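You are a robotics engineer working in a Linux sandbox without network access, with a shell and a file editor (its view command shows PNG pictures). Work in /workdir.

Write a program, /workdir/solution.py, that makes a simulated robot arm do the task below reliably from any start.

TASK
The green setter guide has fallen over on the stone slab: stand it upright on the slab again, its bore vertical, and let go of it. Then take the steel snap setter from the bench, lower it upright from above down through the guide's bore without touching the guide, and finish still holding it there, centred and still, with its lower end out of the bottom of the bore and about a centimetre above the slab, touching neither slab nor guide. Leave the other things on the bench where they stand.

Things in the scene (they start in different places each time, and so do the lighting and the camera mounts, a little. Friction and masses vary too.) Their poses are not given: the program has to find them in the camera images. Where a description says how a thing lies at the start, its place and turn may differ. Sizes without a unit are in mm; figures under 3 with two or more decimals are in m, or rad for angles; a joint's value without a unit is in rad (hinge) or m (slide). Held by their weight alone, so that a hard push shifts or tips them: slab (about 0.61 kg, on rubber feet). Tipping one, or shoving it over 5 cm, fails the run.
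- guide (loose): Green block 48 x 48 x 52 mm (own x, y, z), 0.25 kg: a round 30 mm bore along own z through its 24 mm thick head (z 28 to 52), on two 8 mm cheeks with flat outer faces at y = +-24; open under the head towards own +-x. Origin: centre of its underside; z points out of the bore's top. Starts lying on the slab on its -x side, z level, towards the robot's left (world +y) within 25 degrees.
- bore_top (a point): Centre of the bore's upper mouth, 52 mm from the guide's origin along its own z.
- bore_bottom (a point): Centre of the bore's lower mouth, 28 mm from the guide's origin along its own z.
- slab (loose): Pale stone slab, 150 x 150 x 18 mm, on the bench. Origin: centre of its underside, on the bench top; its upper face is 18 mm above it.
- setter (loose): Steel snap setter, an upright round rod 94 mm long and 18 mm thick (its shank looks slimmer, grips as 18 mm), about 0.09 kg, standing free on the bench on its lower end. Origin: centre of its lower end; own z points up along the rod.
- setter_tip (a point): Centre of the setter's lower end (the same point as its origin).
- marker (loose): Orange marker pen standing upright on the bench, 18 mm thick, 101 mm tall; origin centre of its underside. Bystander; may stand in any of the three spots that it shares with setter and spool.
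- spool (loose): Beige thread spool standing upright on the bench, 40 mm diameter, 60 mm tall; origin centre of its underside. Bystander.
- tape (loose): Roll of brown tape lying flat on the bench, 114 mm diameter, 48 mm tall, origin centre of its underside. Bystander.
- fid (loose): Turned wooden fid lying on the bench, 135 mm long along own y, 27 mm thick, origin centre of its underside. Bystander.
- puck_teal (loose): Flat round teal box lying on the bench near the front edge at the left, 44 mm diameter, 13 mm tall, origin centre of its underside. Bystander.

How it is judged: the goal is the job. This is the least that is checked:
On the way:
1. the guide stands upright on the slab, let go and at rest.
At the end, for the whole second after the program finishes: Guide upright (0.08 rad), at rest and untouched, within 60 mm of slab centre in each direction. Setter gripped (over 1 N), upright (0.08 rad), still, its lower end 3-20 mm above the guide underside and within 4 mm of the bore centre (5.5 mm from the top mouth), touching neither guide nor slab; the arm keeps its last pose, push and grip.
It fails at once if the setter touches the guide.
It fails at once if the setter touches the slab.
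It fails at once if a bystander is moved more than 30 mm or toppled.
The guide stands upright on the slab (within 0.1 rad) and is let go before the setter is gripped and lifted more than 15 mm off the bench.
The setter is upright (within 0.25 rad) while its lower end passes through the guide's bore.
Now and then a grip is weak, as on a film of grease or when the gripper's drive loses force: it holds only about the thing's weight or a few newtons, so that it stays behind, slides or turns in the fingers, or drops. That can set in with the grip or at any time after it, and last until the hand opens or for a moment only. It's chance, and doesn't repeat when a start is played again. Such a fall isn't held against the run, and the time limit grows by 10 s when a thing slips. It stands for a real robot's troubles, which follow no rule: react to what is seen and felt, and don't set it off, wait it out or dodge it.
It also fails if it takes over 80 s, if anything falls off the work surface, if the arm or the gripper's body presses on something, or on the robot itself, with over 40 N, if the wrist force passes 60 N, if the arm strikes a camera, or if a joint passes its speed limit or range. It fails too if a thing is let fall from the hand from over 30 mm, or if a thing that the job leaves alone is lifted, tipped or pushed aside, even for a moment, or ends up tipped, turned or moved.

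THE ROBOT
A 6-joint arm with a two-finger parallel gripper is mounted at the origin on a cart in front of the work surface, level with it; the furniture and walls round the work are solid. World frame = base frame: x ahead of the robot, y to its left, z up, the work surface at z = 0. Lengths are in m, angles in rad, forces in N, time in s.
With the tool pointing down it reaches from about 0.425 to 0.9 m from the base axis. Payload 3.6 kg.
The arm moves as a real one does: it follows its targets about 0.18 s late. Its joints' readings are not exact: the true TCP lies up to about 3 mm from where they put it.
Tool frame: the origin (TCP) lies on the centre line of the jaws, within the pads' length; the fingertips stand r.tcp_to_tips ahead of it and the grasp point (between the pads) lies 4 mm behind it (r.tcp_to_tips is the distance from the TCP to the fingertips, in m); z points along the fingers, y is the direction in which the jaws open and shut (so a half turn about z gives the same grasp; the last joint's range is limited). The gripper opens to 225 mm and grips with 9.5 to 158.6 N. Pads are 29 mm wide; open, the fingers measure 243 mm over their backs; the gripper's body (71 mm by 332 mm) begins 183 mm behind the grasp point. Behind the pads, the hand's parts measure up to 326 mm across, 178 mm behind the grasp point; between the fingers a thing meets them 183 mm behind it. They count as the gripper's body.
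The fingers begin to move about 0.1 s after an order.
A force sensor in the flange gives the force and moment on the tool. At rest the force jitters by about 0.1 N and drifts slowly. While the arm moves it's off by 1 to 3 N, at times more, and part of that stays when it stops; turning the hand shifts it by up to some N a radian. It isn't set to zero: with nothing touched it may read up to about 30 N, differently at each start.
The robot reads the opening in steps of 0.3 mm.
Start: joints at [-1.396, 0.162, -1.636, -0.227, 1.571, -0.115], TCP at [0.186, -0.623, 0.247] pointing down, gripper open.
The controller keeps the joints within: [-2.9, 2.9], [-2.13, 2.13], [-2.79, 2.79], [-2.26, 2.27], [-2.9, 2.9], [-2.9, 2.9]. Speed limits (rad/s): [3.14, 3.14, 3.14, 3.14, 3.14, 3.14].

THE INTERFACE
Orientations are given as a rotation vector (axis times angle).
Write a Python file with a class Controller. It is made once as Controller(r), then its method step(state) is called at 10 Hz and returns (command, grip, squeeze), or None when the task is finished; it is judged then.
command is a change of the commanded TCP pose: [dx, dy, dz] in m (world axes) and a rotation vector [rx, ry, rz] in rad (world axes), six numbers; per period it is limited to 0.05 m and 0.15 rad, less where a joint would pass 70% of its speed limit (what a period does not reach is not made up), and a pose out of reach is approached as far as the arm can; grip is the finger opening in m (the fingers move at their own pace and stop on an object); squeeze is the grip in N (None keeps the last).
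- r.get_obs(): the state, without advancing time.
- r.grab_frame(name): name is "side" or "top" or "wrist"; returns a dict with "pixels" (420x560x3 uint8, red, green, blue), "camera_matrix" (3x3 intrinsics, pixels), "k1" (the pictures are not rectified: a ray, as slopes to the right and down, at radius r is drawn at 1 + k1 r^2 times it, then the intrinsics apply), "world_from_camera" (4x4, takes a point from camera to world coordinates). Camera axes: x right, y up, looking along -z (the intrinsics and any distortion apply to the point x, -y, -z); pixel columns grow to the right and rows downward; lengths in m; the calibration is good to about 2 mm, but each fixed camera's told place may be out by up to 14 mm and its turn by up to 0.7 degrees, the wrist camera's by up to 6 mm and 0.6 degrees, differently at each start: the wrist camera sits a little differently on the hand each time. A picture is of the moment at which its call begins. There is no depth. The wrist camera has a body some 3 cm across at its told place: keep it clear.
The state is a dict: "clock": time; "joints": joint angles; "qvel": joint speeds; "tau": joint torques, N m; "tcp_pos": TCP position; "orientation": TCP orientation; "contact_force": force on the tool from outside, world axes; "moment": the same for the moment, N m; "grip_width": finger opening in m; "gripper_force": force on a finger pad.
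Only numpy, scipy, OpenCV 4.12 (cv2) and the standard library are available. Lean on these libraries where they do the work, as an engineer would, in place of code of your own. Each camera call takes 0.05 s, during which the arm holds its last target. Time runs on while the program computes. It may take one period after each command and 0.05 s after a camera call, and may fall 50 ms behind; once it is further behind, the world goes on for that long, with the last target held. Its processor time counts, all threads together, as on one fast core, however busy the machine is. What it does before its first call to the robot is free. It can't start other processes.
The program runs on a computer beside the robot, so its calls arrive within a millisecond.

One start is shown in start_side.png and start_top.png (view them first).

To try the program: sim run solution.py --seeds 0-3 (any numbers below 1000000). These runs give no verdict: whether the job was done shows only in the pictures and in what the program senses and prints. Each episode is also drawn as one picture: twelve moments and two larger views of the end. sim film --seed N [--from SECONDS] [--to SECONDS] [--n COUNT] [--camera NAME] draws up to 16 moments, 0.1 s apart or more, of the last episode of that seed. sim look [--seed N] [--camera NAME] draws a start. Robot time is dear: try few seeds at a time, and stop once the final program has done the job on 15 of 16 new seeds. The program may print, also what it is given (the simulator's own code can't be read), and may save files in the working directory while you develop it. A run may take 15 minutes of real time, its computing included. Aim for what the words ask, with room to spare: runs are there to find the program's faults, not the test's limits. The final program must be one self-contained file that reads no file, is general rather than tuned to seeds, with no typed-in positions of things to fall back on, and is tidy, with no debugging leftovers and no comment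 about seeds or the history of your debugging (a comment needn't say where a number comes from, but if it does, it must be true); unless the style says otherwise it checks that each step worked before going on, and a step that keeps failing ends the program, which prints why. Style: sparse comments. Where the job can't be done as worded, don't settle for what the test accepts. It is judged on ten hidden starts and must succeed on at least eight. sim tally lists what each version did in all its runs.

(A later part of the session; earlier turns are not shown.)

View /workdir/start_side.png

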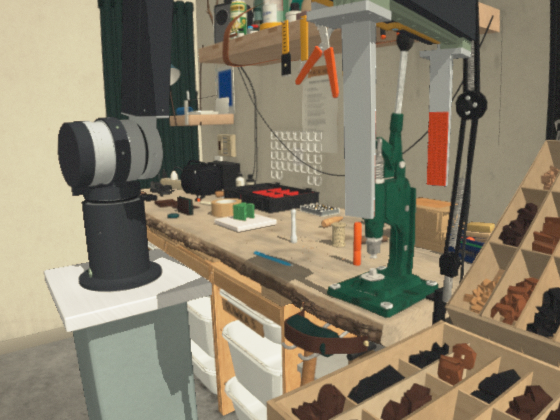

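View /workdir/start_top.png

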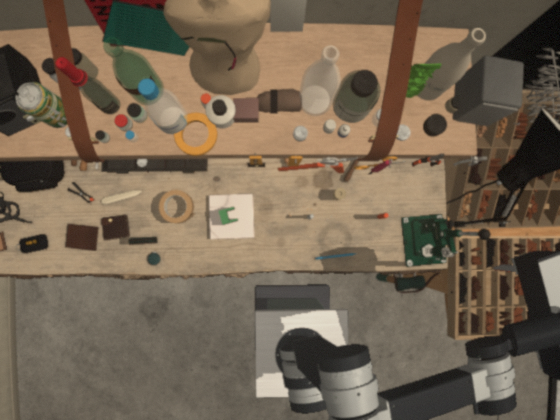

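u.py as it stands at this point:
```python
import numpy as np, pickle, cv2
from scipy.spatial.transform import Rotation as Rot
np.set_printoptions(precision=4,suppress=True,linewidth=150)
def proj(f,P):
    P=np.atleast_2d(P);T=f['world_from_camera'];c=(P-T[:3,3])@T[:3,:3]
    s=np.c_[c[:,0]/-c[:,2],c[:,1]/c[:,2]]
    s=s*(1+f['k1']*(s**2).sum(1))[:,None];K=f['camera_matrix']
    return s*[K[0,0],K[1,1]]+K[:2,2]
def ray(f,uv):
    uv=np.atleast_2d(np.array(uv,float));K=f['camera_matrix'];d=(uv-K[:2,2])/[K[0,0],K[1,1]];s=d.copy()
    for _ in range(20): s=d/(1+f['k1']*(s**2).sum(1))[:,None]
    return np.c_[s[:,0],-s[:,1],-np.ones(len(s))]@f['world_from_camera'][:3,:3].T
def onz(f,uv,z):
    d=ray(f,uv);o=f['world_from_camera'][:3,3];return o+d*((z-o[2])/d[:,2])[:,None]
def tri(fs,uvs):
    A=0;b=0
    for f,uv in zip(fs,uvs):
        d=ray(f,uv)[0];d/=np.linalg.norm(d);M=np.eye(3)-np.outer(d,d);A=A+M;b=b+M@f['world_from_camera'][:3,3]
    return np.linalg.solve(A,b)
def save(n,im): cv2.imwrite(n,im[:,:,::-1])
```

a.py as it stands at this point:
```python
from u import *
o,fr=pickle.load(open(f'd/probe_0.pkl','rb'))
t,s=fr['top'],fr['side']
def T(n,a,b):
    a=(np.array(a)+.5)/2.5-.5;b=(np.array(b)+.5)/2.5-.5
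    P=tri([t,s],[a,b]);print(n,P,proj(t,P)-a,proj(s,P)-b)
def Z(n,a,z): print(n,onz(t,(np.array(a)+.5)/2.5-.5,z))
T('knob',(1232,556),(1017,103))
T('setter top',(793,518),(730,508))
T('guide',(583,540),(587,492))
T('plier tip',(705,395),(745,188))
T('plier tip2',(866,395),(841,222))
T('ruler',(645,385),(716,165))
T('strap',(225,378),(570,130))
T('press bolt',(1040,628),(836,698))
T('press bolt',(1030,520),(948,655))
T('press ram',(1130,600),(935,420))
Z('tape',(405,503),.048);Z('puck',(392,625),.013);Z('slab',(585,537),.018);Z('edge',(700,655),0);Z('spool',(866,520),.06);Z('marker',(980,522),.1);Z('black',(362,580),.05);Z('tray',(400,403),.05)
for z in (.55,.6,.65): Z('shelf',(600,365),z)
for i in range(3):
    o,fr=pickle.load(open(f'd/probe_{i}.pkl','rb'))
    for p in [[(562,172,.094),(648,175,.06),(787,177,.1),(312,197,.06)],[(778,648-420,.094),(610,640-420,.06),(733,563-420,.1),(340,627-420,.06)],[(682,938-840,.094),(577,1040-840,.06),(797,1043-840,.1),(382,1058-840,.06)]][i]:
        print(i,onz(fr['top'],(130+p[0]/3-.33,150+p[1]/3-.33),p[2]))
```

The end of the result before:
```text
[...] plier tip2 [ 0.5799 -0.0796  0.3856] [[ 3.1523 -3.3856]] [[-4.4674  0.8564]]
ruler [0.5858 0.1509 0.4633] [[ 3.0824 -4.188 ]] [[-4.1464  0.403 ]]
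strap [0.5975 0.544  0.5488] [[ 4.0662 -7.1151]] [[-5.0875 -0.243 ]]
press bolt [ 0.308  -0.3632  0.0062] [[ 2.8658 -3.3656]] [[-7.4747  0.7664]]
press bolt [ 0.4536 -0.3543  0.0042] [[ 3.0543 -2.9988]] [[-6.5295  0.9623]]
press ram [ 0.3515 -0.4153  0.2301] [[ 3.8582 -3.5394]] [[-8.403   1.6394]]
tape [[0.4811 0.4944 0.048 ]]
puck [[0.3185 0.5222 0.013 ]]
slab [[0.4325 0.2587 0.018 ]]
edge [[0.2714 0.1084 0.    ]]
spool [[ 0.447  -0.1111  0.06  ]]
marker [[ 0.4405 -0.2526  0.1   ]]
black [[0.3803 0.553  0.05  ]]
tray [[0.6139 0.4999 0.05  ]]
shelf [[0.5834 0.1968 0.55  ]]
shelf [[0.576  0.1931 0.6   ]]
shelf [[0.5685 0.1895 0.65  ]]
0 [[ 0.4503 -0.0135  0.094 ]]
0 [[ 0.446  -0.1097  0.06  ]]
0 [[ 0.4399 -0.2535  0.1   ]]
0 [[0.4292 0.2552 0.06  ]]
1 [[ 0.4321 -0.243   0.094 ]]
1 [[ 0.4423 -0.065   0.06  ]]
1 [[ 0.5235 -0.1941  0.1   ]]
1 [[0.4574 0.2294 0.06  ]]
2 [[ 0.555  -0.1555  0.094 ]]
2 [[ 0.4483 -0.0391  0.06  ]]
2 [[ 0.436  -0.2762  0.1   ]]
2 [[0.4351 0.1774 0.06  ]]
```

```bash
cd /workdir; cat > ex.py <<'E'
import numpy as np, pickle, os
from scipy.spatial.transform import Rotation as Rot
def ori(psi,tilt=0):
    return Rot.from_euler('ZYX',[psi,tilt,180],degrees=True)
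def pol(r,a,z): return np.array([r*np.cos(np.radians(a)),r*np.sin(np.radians(a)),z])
class Base:
    def __init__(s,r):
        s.r=r;s.st=r.get_obs();s.p=s.st['tcp_pos'].copy();s.R=Rot.from_rotvec(s.st['orientation']);s.g=.225;s.sq=30
        s.log=[];s.fr=[];s.gen=s.run()
    def step(s,st):
        s.st=st;s.log.append((st,s.p.copy(),s.R.as_rotvec()))
        c=next(s.gen,None)
        if c is None:
            pickle.dump((s.log,s.fr),open('/workdir/d/%s.pkl'%s.name,'wb'));return None
        return c,s.g,s.sq
    def wait(s,n):
        for _ in range(n): yield np.zeros(6)
    def move(s,p,R,v=.25,w=.8):
        p=np.array(p,float);p0,R0=s.p,s.R;rv=(R*R0.inv()).as_rotvec()
        n=int(max(np.linalg.norm(p-p0)/v,np.linalg.norm(rv)/w)*15)+3
        for i in range(1,n+1):
            t=i/n;t=t*t*(3-2*t);pn=p0+t*(p-p0);Rn=Rot.from_rotvec(rv*t)*R0
            c=np.r_[pn-s.p,(Rn*s.R.inv()).as_rotvec()];s.p,s.R=pn,Rn
            yield c
    def snap(s,names=('wrist','side','top')):
        yield from s.wait(6)
        st=s.r.get_obs()
        s.fr.append((st,{n:s.r.grab_frame(n) for n in names}))
        print(len(s.fr)-1,round(st['clock'],1),st['joints'].round(3),st['tcp_pos'].round(4),(st['tcp_pos']-s.p).round(4),(Rot.from_rotvec(st['orientation'])*s.R.inv()).as_rotvec().round(4),st['contact_force'].round(1))
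E
cp ex.py e1.py; cat >> e1.py <<'E'
class Controller(Base):
    name='e1'
    def run(s):
        yield from s.snap()
        yield from s.move(pol(.43,-73,.3),ori(-73));yield from s.snap()
        yield from s.move(pol(.41,-50,.3),ori(-50))
        yield from s.move(pol(.41,-25,.3),ori(-25));yield from s.snap()
        yield from s.move(pol(.36,-15,.25),ori(-15));yield from s.snap()
        yield from s.move(pol(.34,-15,.17),ori(-15));yield from s.snap()
        yield from s.move(pol(.34,-5,.17),ori(80));yield from s.snap()
        yield from s.move([.36,-.1,.17],ori(90,25));yield from s.snap()
        yield from s.move([.36,.2,.17],ori(90,25));yield from s.snap()
        yield from s.move([.36,.2,.15],ori(90,-30));yield from s.snap()
        yield from s.move([.40,.2,.13],ori(90,0));yield from s.snap()
        for g in (.15,.1,.06,.02):
            s.g=g;yield from s.wait(6);yield from s.snap()
E
sim run e1.py --seeds 0
```

```text
seed 0: ran (29.7 s)
  peaks (forces smoothed over 0.04 s; joint_speed as a share of its limit): {'wrist_N': 2.87, 'joint_speed': 0.22}
  printed:
    0 0.6 [-1.396  0.162 -1.636 -0.226  1.571 -0.115] [ 0.1857 -0.6226  0.246 ] [-0.  0. -0.] [ 0.0001  0.     -0.0001] [  6.8  13.  -21.9]
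    1 3.0 [-1.449 -0.387 -1.951  0.006  1.571 -0.175] [ 0.1258 -0.4115  0.3004] [ 0.0001 -0.0003  0.0004] [-0.0009 -0.0001 -0.0001] [  7.   12.9 -22.2]
    2 6.3 [-0.62  -0.439 -1.977  0.032  1.571 -0.184] [ 0.3714 -0.1735  0.3002] [-0.0002 -0.0002  0.0002] [-0.0002 -0.0003 -0.    ] [  0.   11.6 -22.3]
    3 7.8 [-0.472 -0.575 -2.175 -0.031  1.571 -0.21 ] [ 0.3479 -0.0936  0.2506] [ 0.0001 -0.0004  0.0006] [-0.0005 -0.001  -0.0004] [ -0.2  10.7 -22. ]
    4 9.3 [-0.484 -0.604 -2.419 -0.245  1.571 -0.223] [ 0.3285 -0.0883  0.1706] [ 0.0001 -0.0003  0.0006] [-0.0005 -0.0011  0.0001] [ -0.7  10.7 -21.6]
    5 13.4 [-0.311 -0.603 -2.42  -0.245  1.572 -1.707] [ 0.3384 -0.0298  0.1697] [-0.0003 -0.0001 -0.0003] [0.0011 0.0003 0.0001] [  0.3  -1.2 -21.6]
    6 15.3 [-0.042 -0.463 -2.497 -0.482  1.136 -1.617] [ 0.3602 -0.1002  0.1707] [ 0.0002 -0.0002  0.0007] [ 0.0012 -0.0004  0.0002] [  1.7  -1.2 -18.7]
    7 18.1 [ 0.638 -0.114 -2.063 -0.109  1.225 -0.886] [0.3601 0.1997 0.1705] [ 0.0001 -0.0003  0.0005] [ 0.0009 -0.0003 -0.0001] [  1.8  -1.5 -18.9]
    8 20.9 [-0.183 -0.466 -2.517 -0.376  2.086 -1.781] [0.3602 0.1997 0.1506] [ 0.0002 -0.0003  0.0006] [ 0.0008 -0.0005 -0.0001] [  2.1  -0.3 -25.3]
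    9 22.9 [ 0.294 -0.206 -2.361 -0.585  1.572 -1.277] [0.4    0.1997 0.1304] [ 0.     -0.0003  0.0004] [ 0.0013 -0.0003  0.0001] [  1.6  -1.5 -22.3]
    10 24.2 [ 0.294 -0.206 -2.361 -0.585  1.572 -1.277] [0.4001 0.1998 0.1305] [ 0.0001 -0.0002  0.0005] [ 0.0011 -0.0001  0.    ] [  1.5  -1.7 -22.1]
    11 25.6 [ 0.294 -0.206 -2.361 -0.585  1.572 -1.277] [0.4    0.1997 0.1305] [ 0.     -0.0003  0.0005] [ 0.001  -0.0001  0.    ] [  1.3  -2.  -22.1]
    12 26.9 [ 0.294 -0.205 -2.361 -0.585  1.572 -1.277] [0.4001 0.1997 0.1305] [ 0.0001 -0.0003  0.0005] [ 0.001  -0.0002 -0.    ] [  1.3  -2.  -22.1]
    13 28.2 [ 0.294 -0.205 -2.361 -0.585  1.572 -1.277] [0.4001 0.1997 0.1305] [ 0.0001 -0.0003  0.0005] [ 0.001  -0.0001 -0.    ] [  1.5  -1.8 -22.3]
seed 0 drawn, picture: /workdir/pics/film_4_0.png
1 run
```

View /workdir/pics/film_4_0.png

```bash
cd /workdir; cat > a.py <<'E'
from u import *
log,fr=pickle.load(open('d/e1.pkl','rb'))
def grid(ims,n):
    ims=list(ims)
    while len(ims)%n: ims.append(ims[0]*0)
    return np.vstack([np.hstack(ims[i:i+n]) for i in range(0,len(ims),n)])
save('v.png',grid([f['wrist']['pixels'] for _,f in fr[2:]],3))
save('v2.png',grid([f['side']['pixels'] for _,f in fr[2:11]],3))
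save('v3.png',grid([f['top']['pixels'] for _,f in fr[2:11]],3))
E
python3 a.py
```

View /workdir/v.png

View /workdir/v2.png

View /workdir/v3.png

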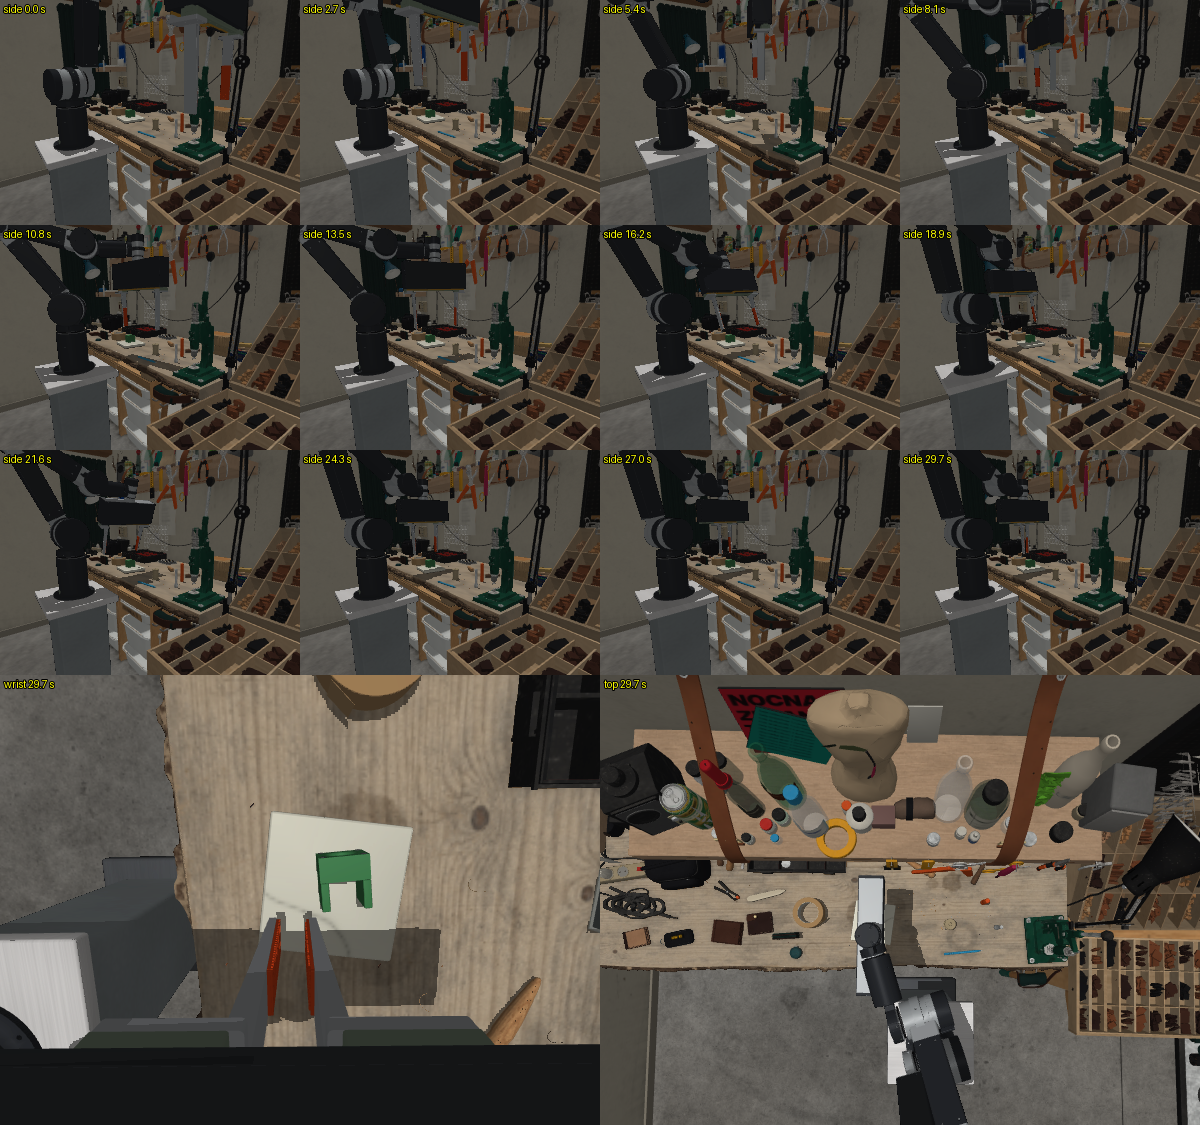

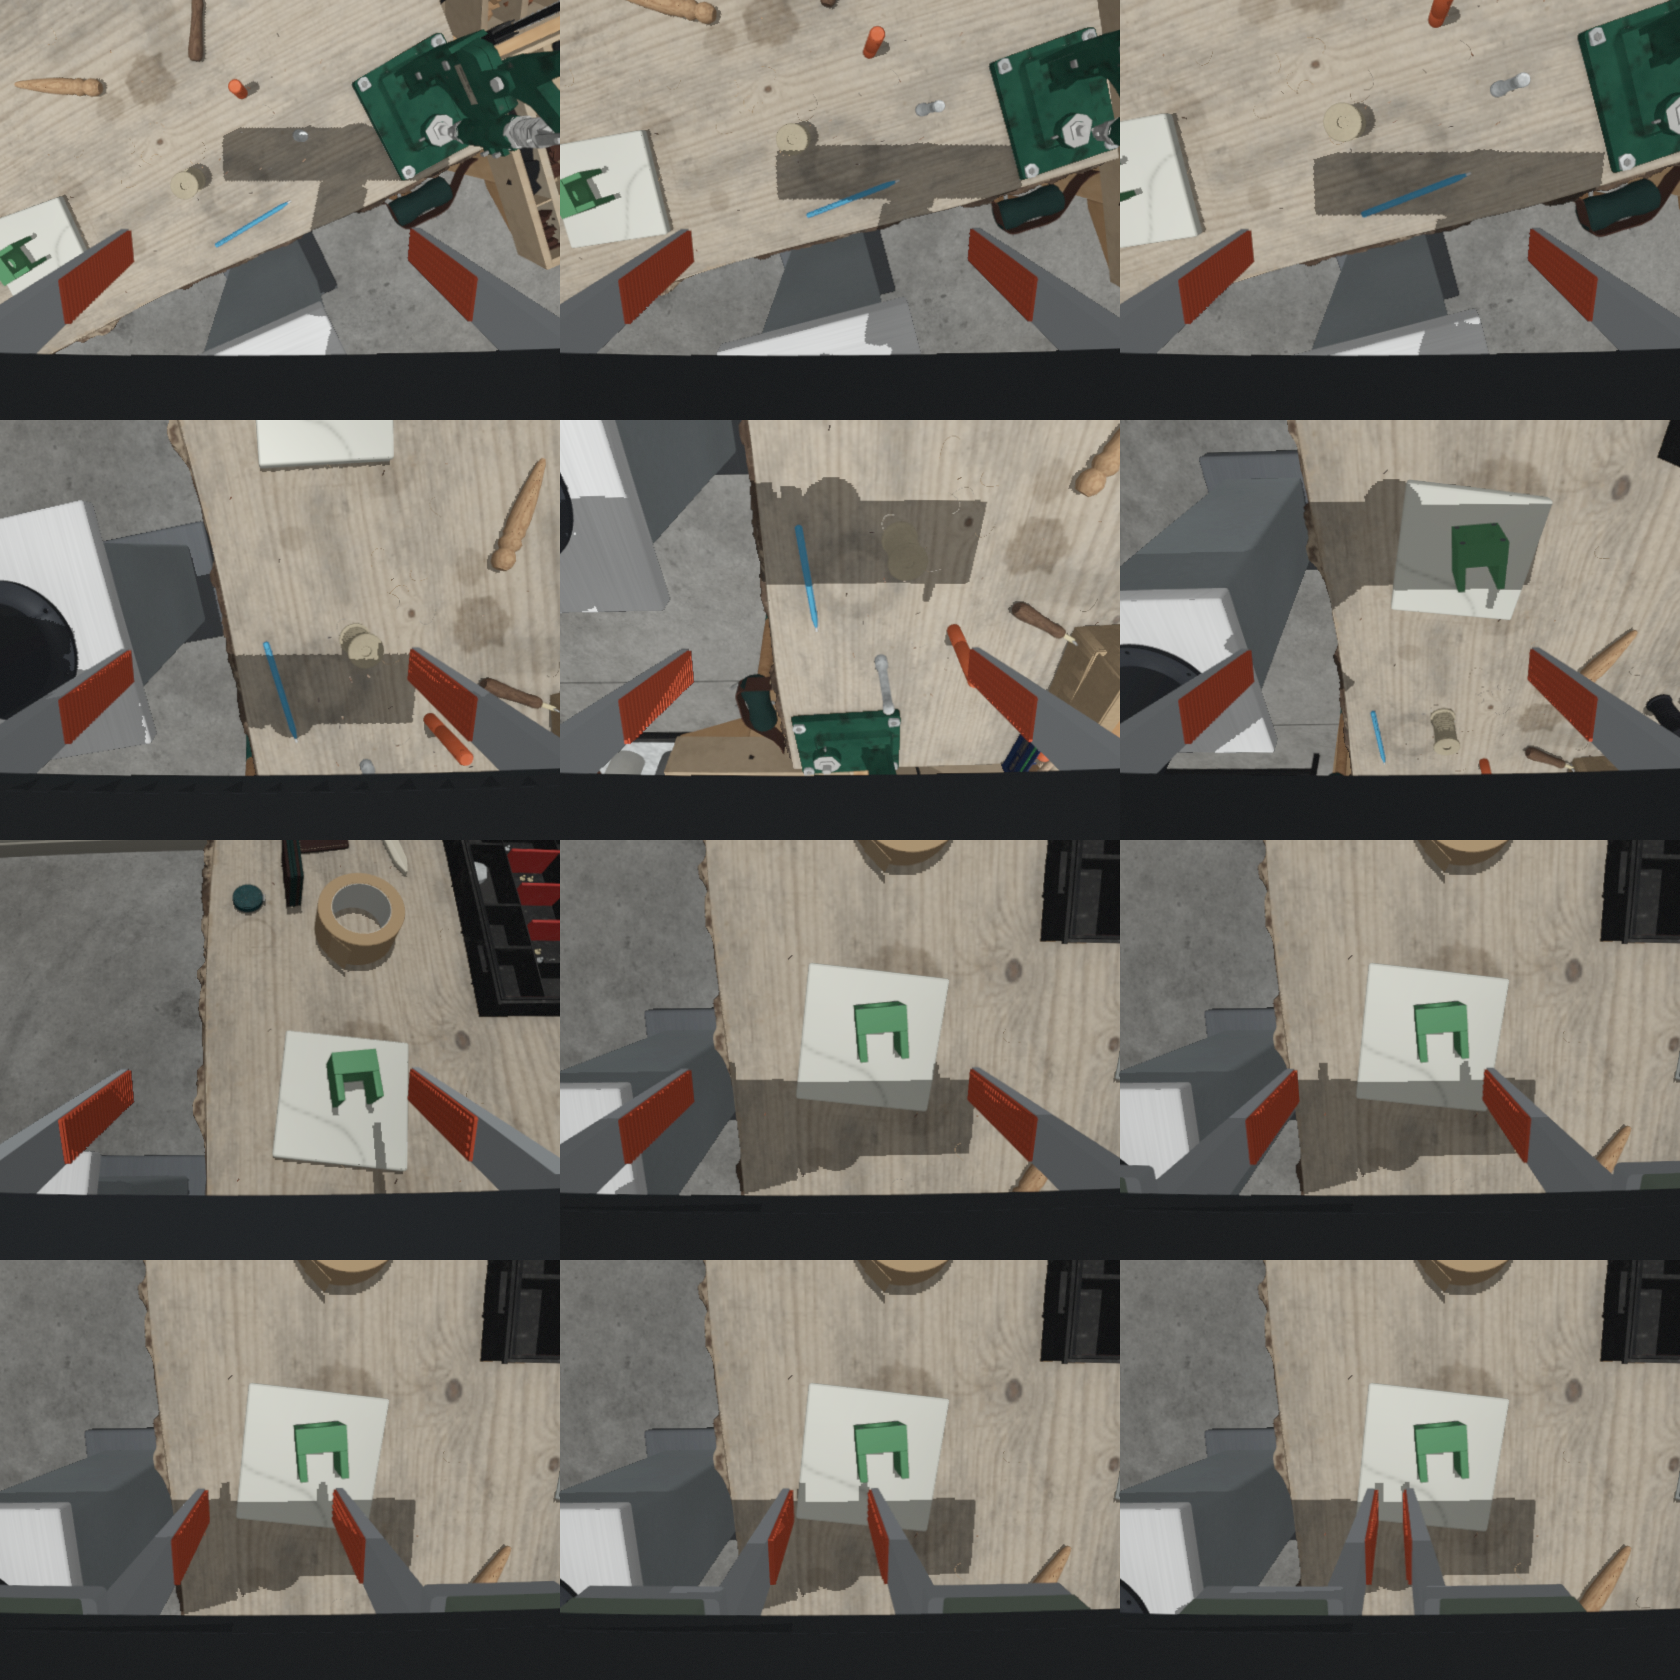

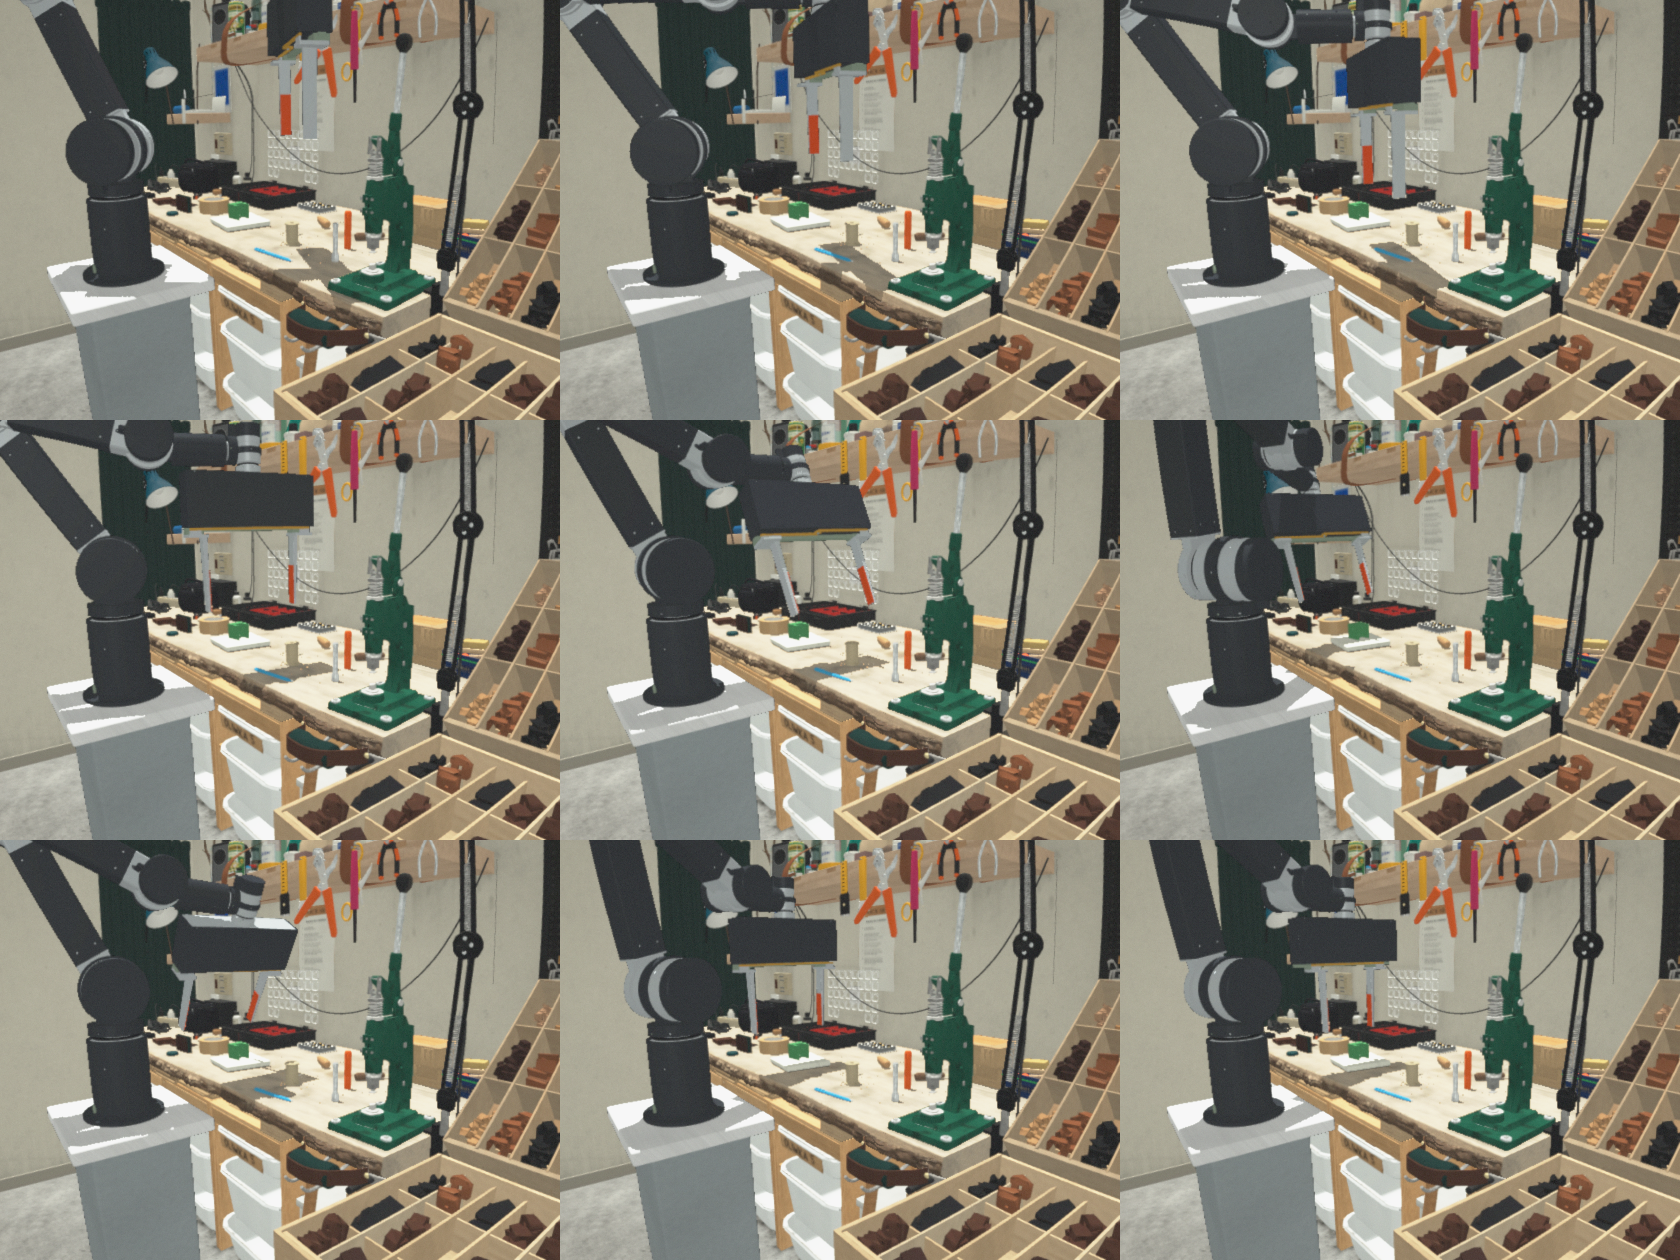

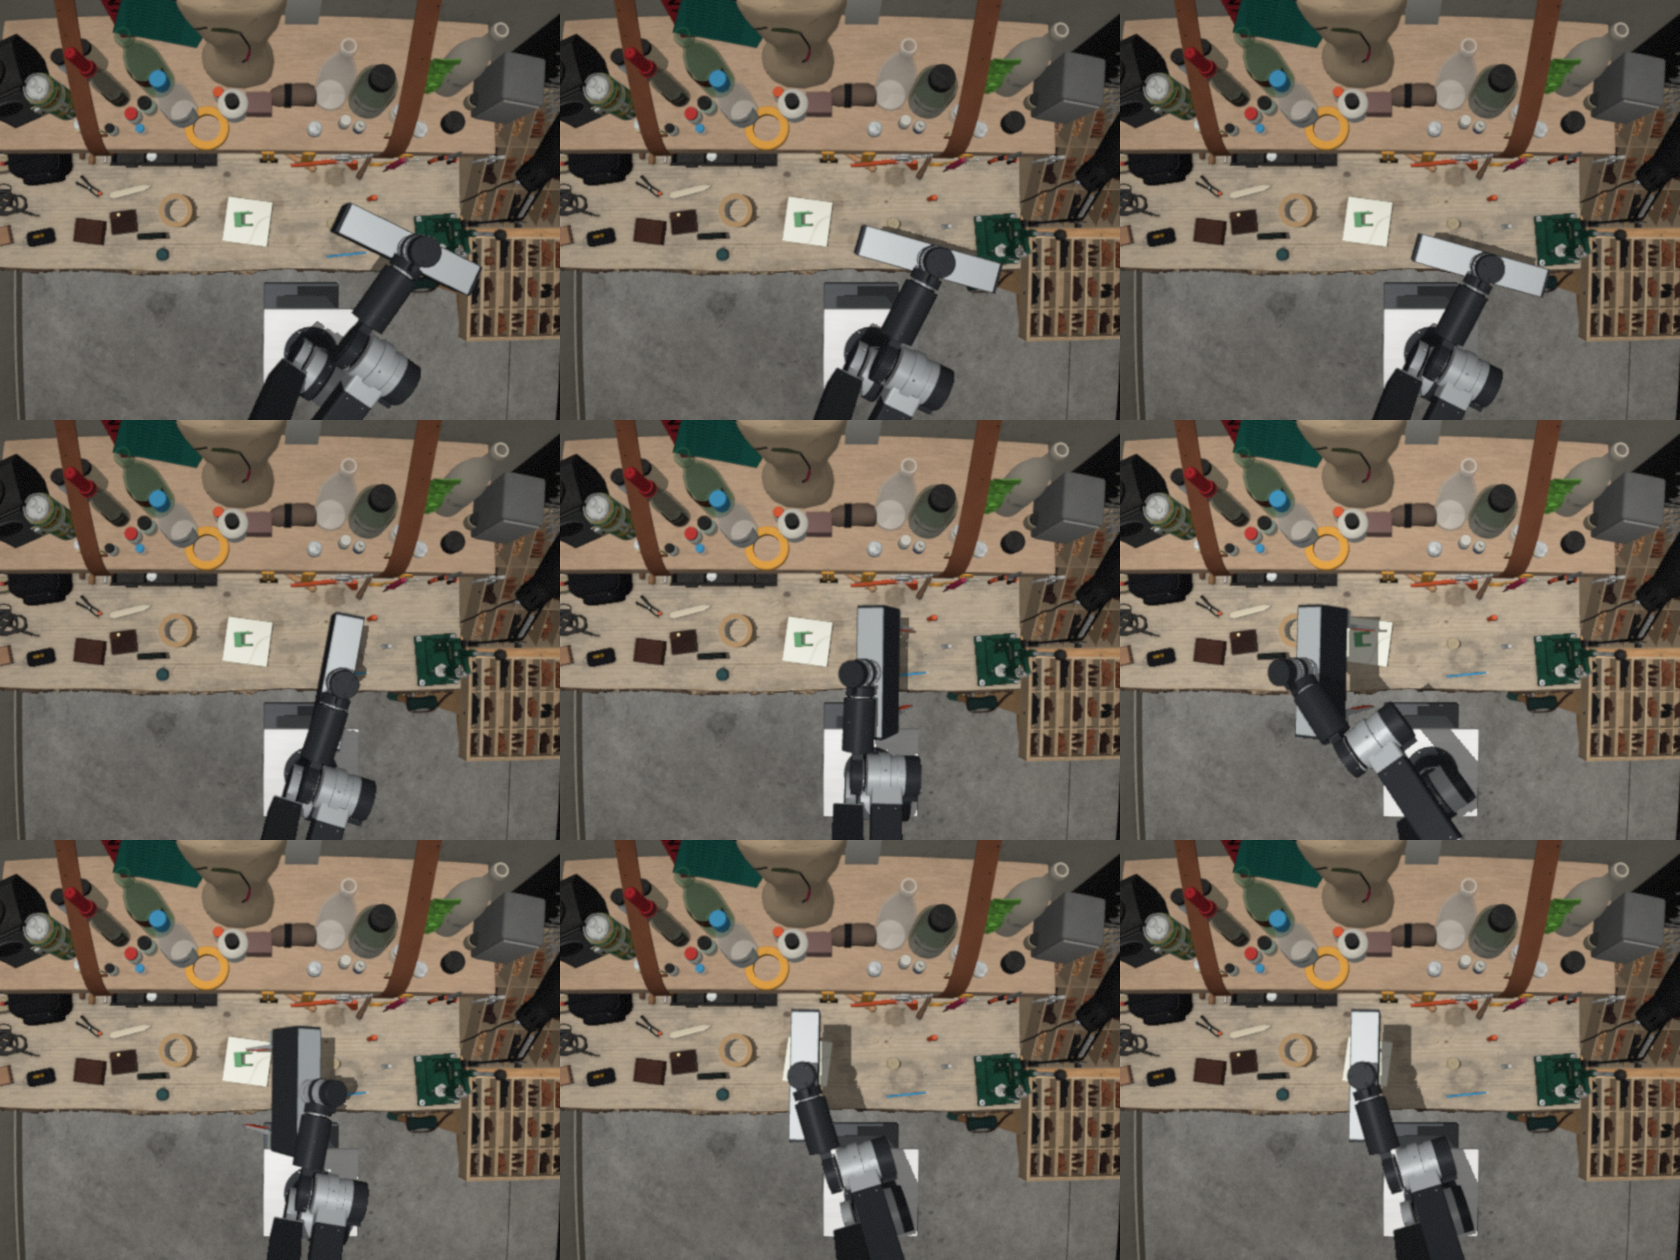

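```bash
cd /workdir; cat > kin.py <<'E'
from u import *
from scipy.optimize import least_squares
def fk(q,P):
    h,a1,a2,a3,off,lt,x0=P
    R1=Rot.from_euler('z',q[0]).as_matrix()
    ry=lambda a:Rot.from_euler('y',a).as_matrix()
    S=np.array([x0,0,h]);E=S+ry(q[1])@[0,0,a1];W=E+ry(q[1]-q[2])@[0,0,a2];R4=ry(q[1]-q[2]+q[3]);V=W+R4@[0,0,a3]+[0,off,0]
    R5=R4@Rot.from_euler('z',np.pi/2-q[4]).as_matrix()
    d=R5@[1,0,0]
    return [R1@x for x in (S,E,W,V,V+lt*d)],R1@d
if __name__=='__main__':
    log,fr=pickle.load(open('d/e1.pkl','rb'))
    S=[s for s,_ in fr]
    for s in S[5:9]: print(fk(s['joints'],[.3,.5,.4,.2,.07,.4,0])[1],Rot.from_rotvec(s['orientation']).as_matrix()[:,2])
E
python3 kin.py
cat > a.py <<'E'
from u import *
log,fr=pickle.load(open('d/e1.pkl','rb'))
def crop(i,x,y,w=140,k=4): return cv2.resize(fr[i][1]['wrist']['pixels'][y:y+w,x:x+w],None,fx=k,fy=k,interpolation=cv2.INTER_NEAREST)
save('v.png',np.vstack([np.hstack([crop(9,250,120),crop(7,290,70),crop(8,280,180)]),np.hstack([crop(4,320,20),crop(6,260,190),crop(13,200,200)]),np.hstack([crop(9,20,200),crop(9,380,200),crop(6,20,200)])]))
E
python3 a.py
```

View /workdir/v.png

```text
[-0.0009 -0.0007 -1.    ] [-0.0003  0.0011 -1.    ]
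[ 0.0355  0.4201 -0.9068] [ 0.0004 -0.4216 -0.9068]
[-0.4034  0.123  -0.9067] [ 0.0002 -0.4218 -0.9067]
[-0.1784 -0.4679 -0.8656] [ 0.0005  0.5007 -0.8656]
```

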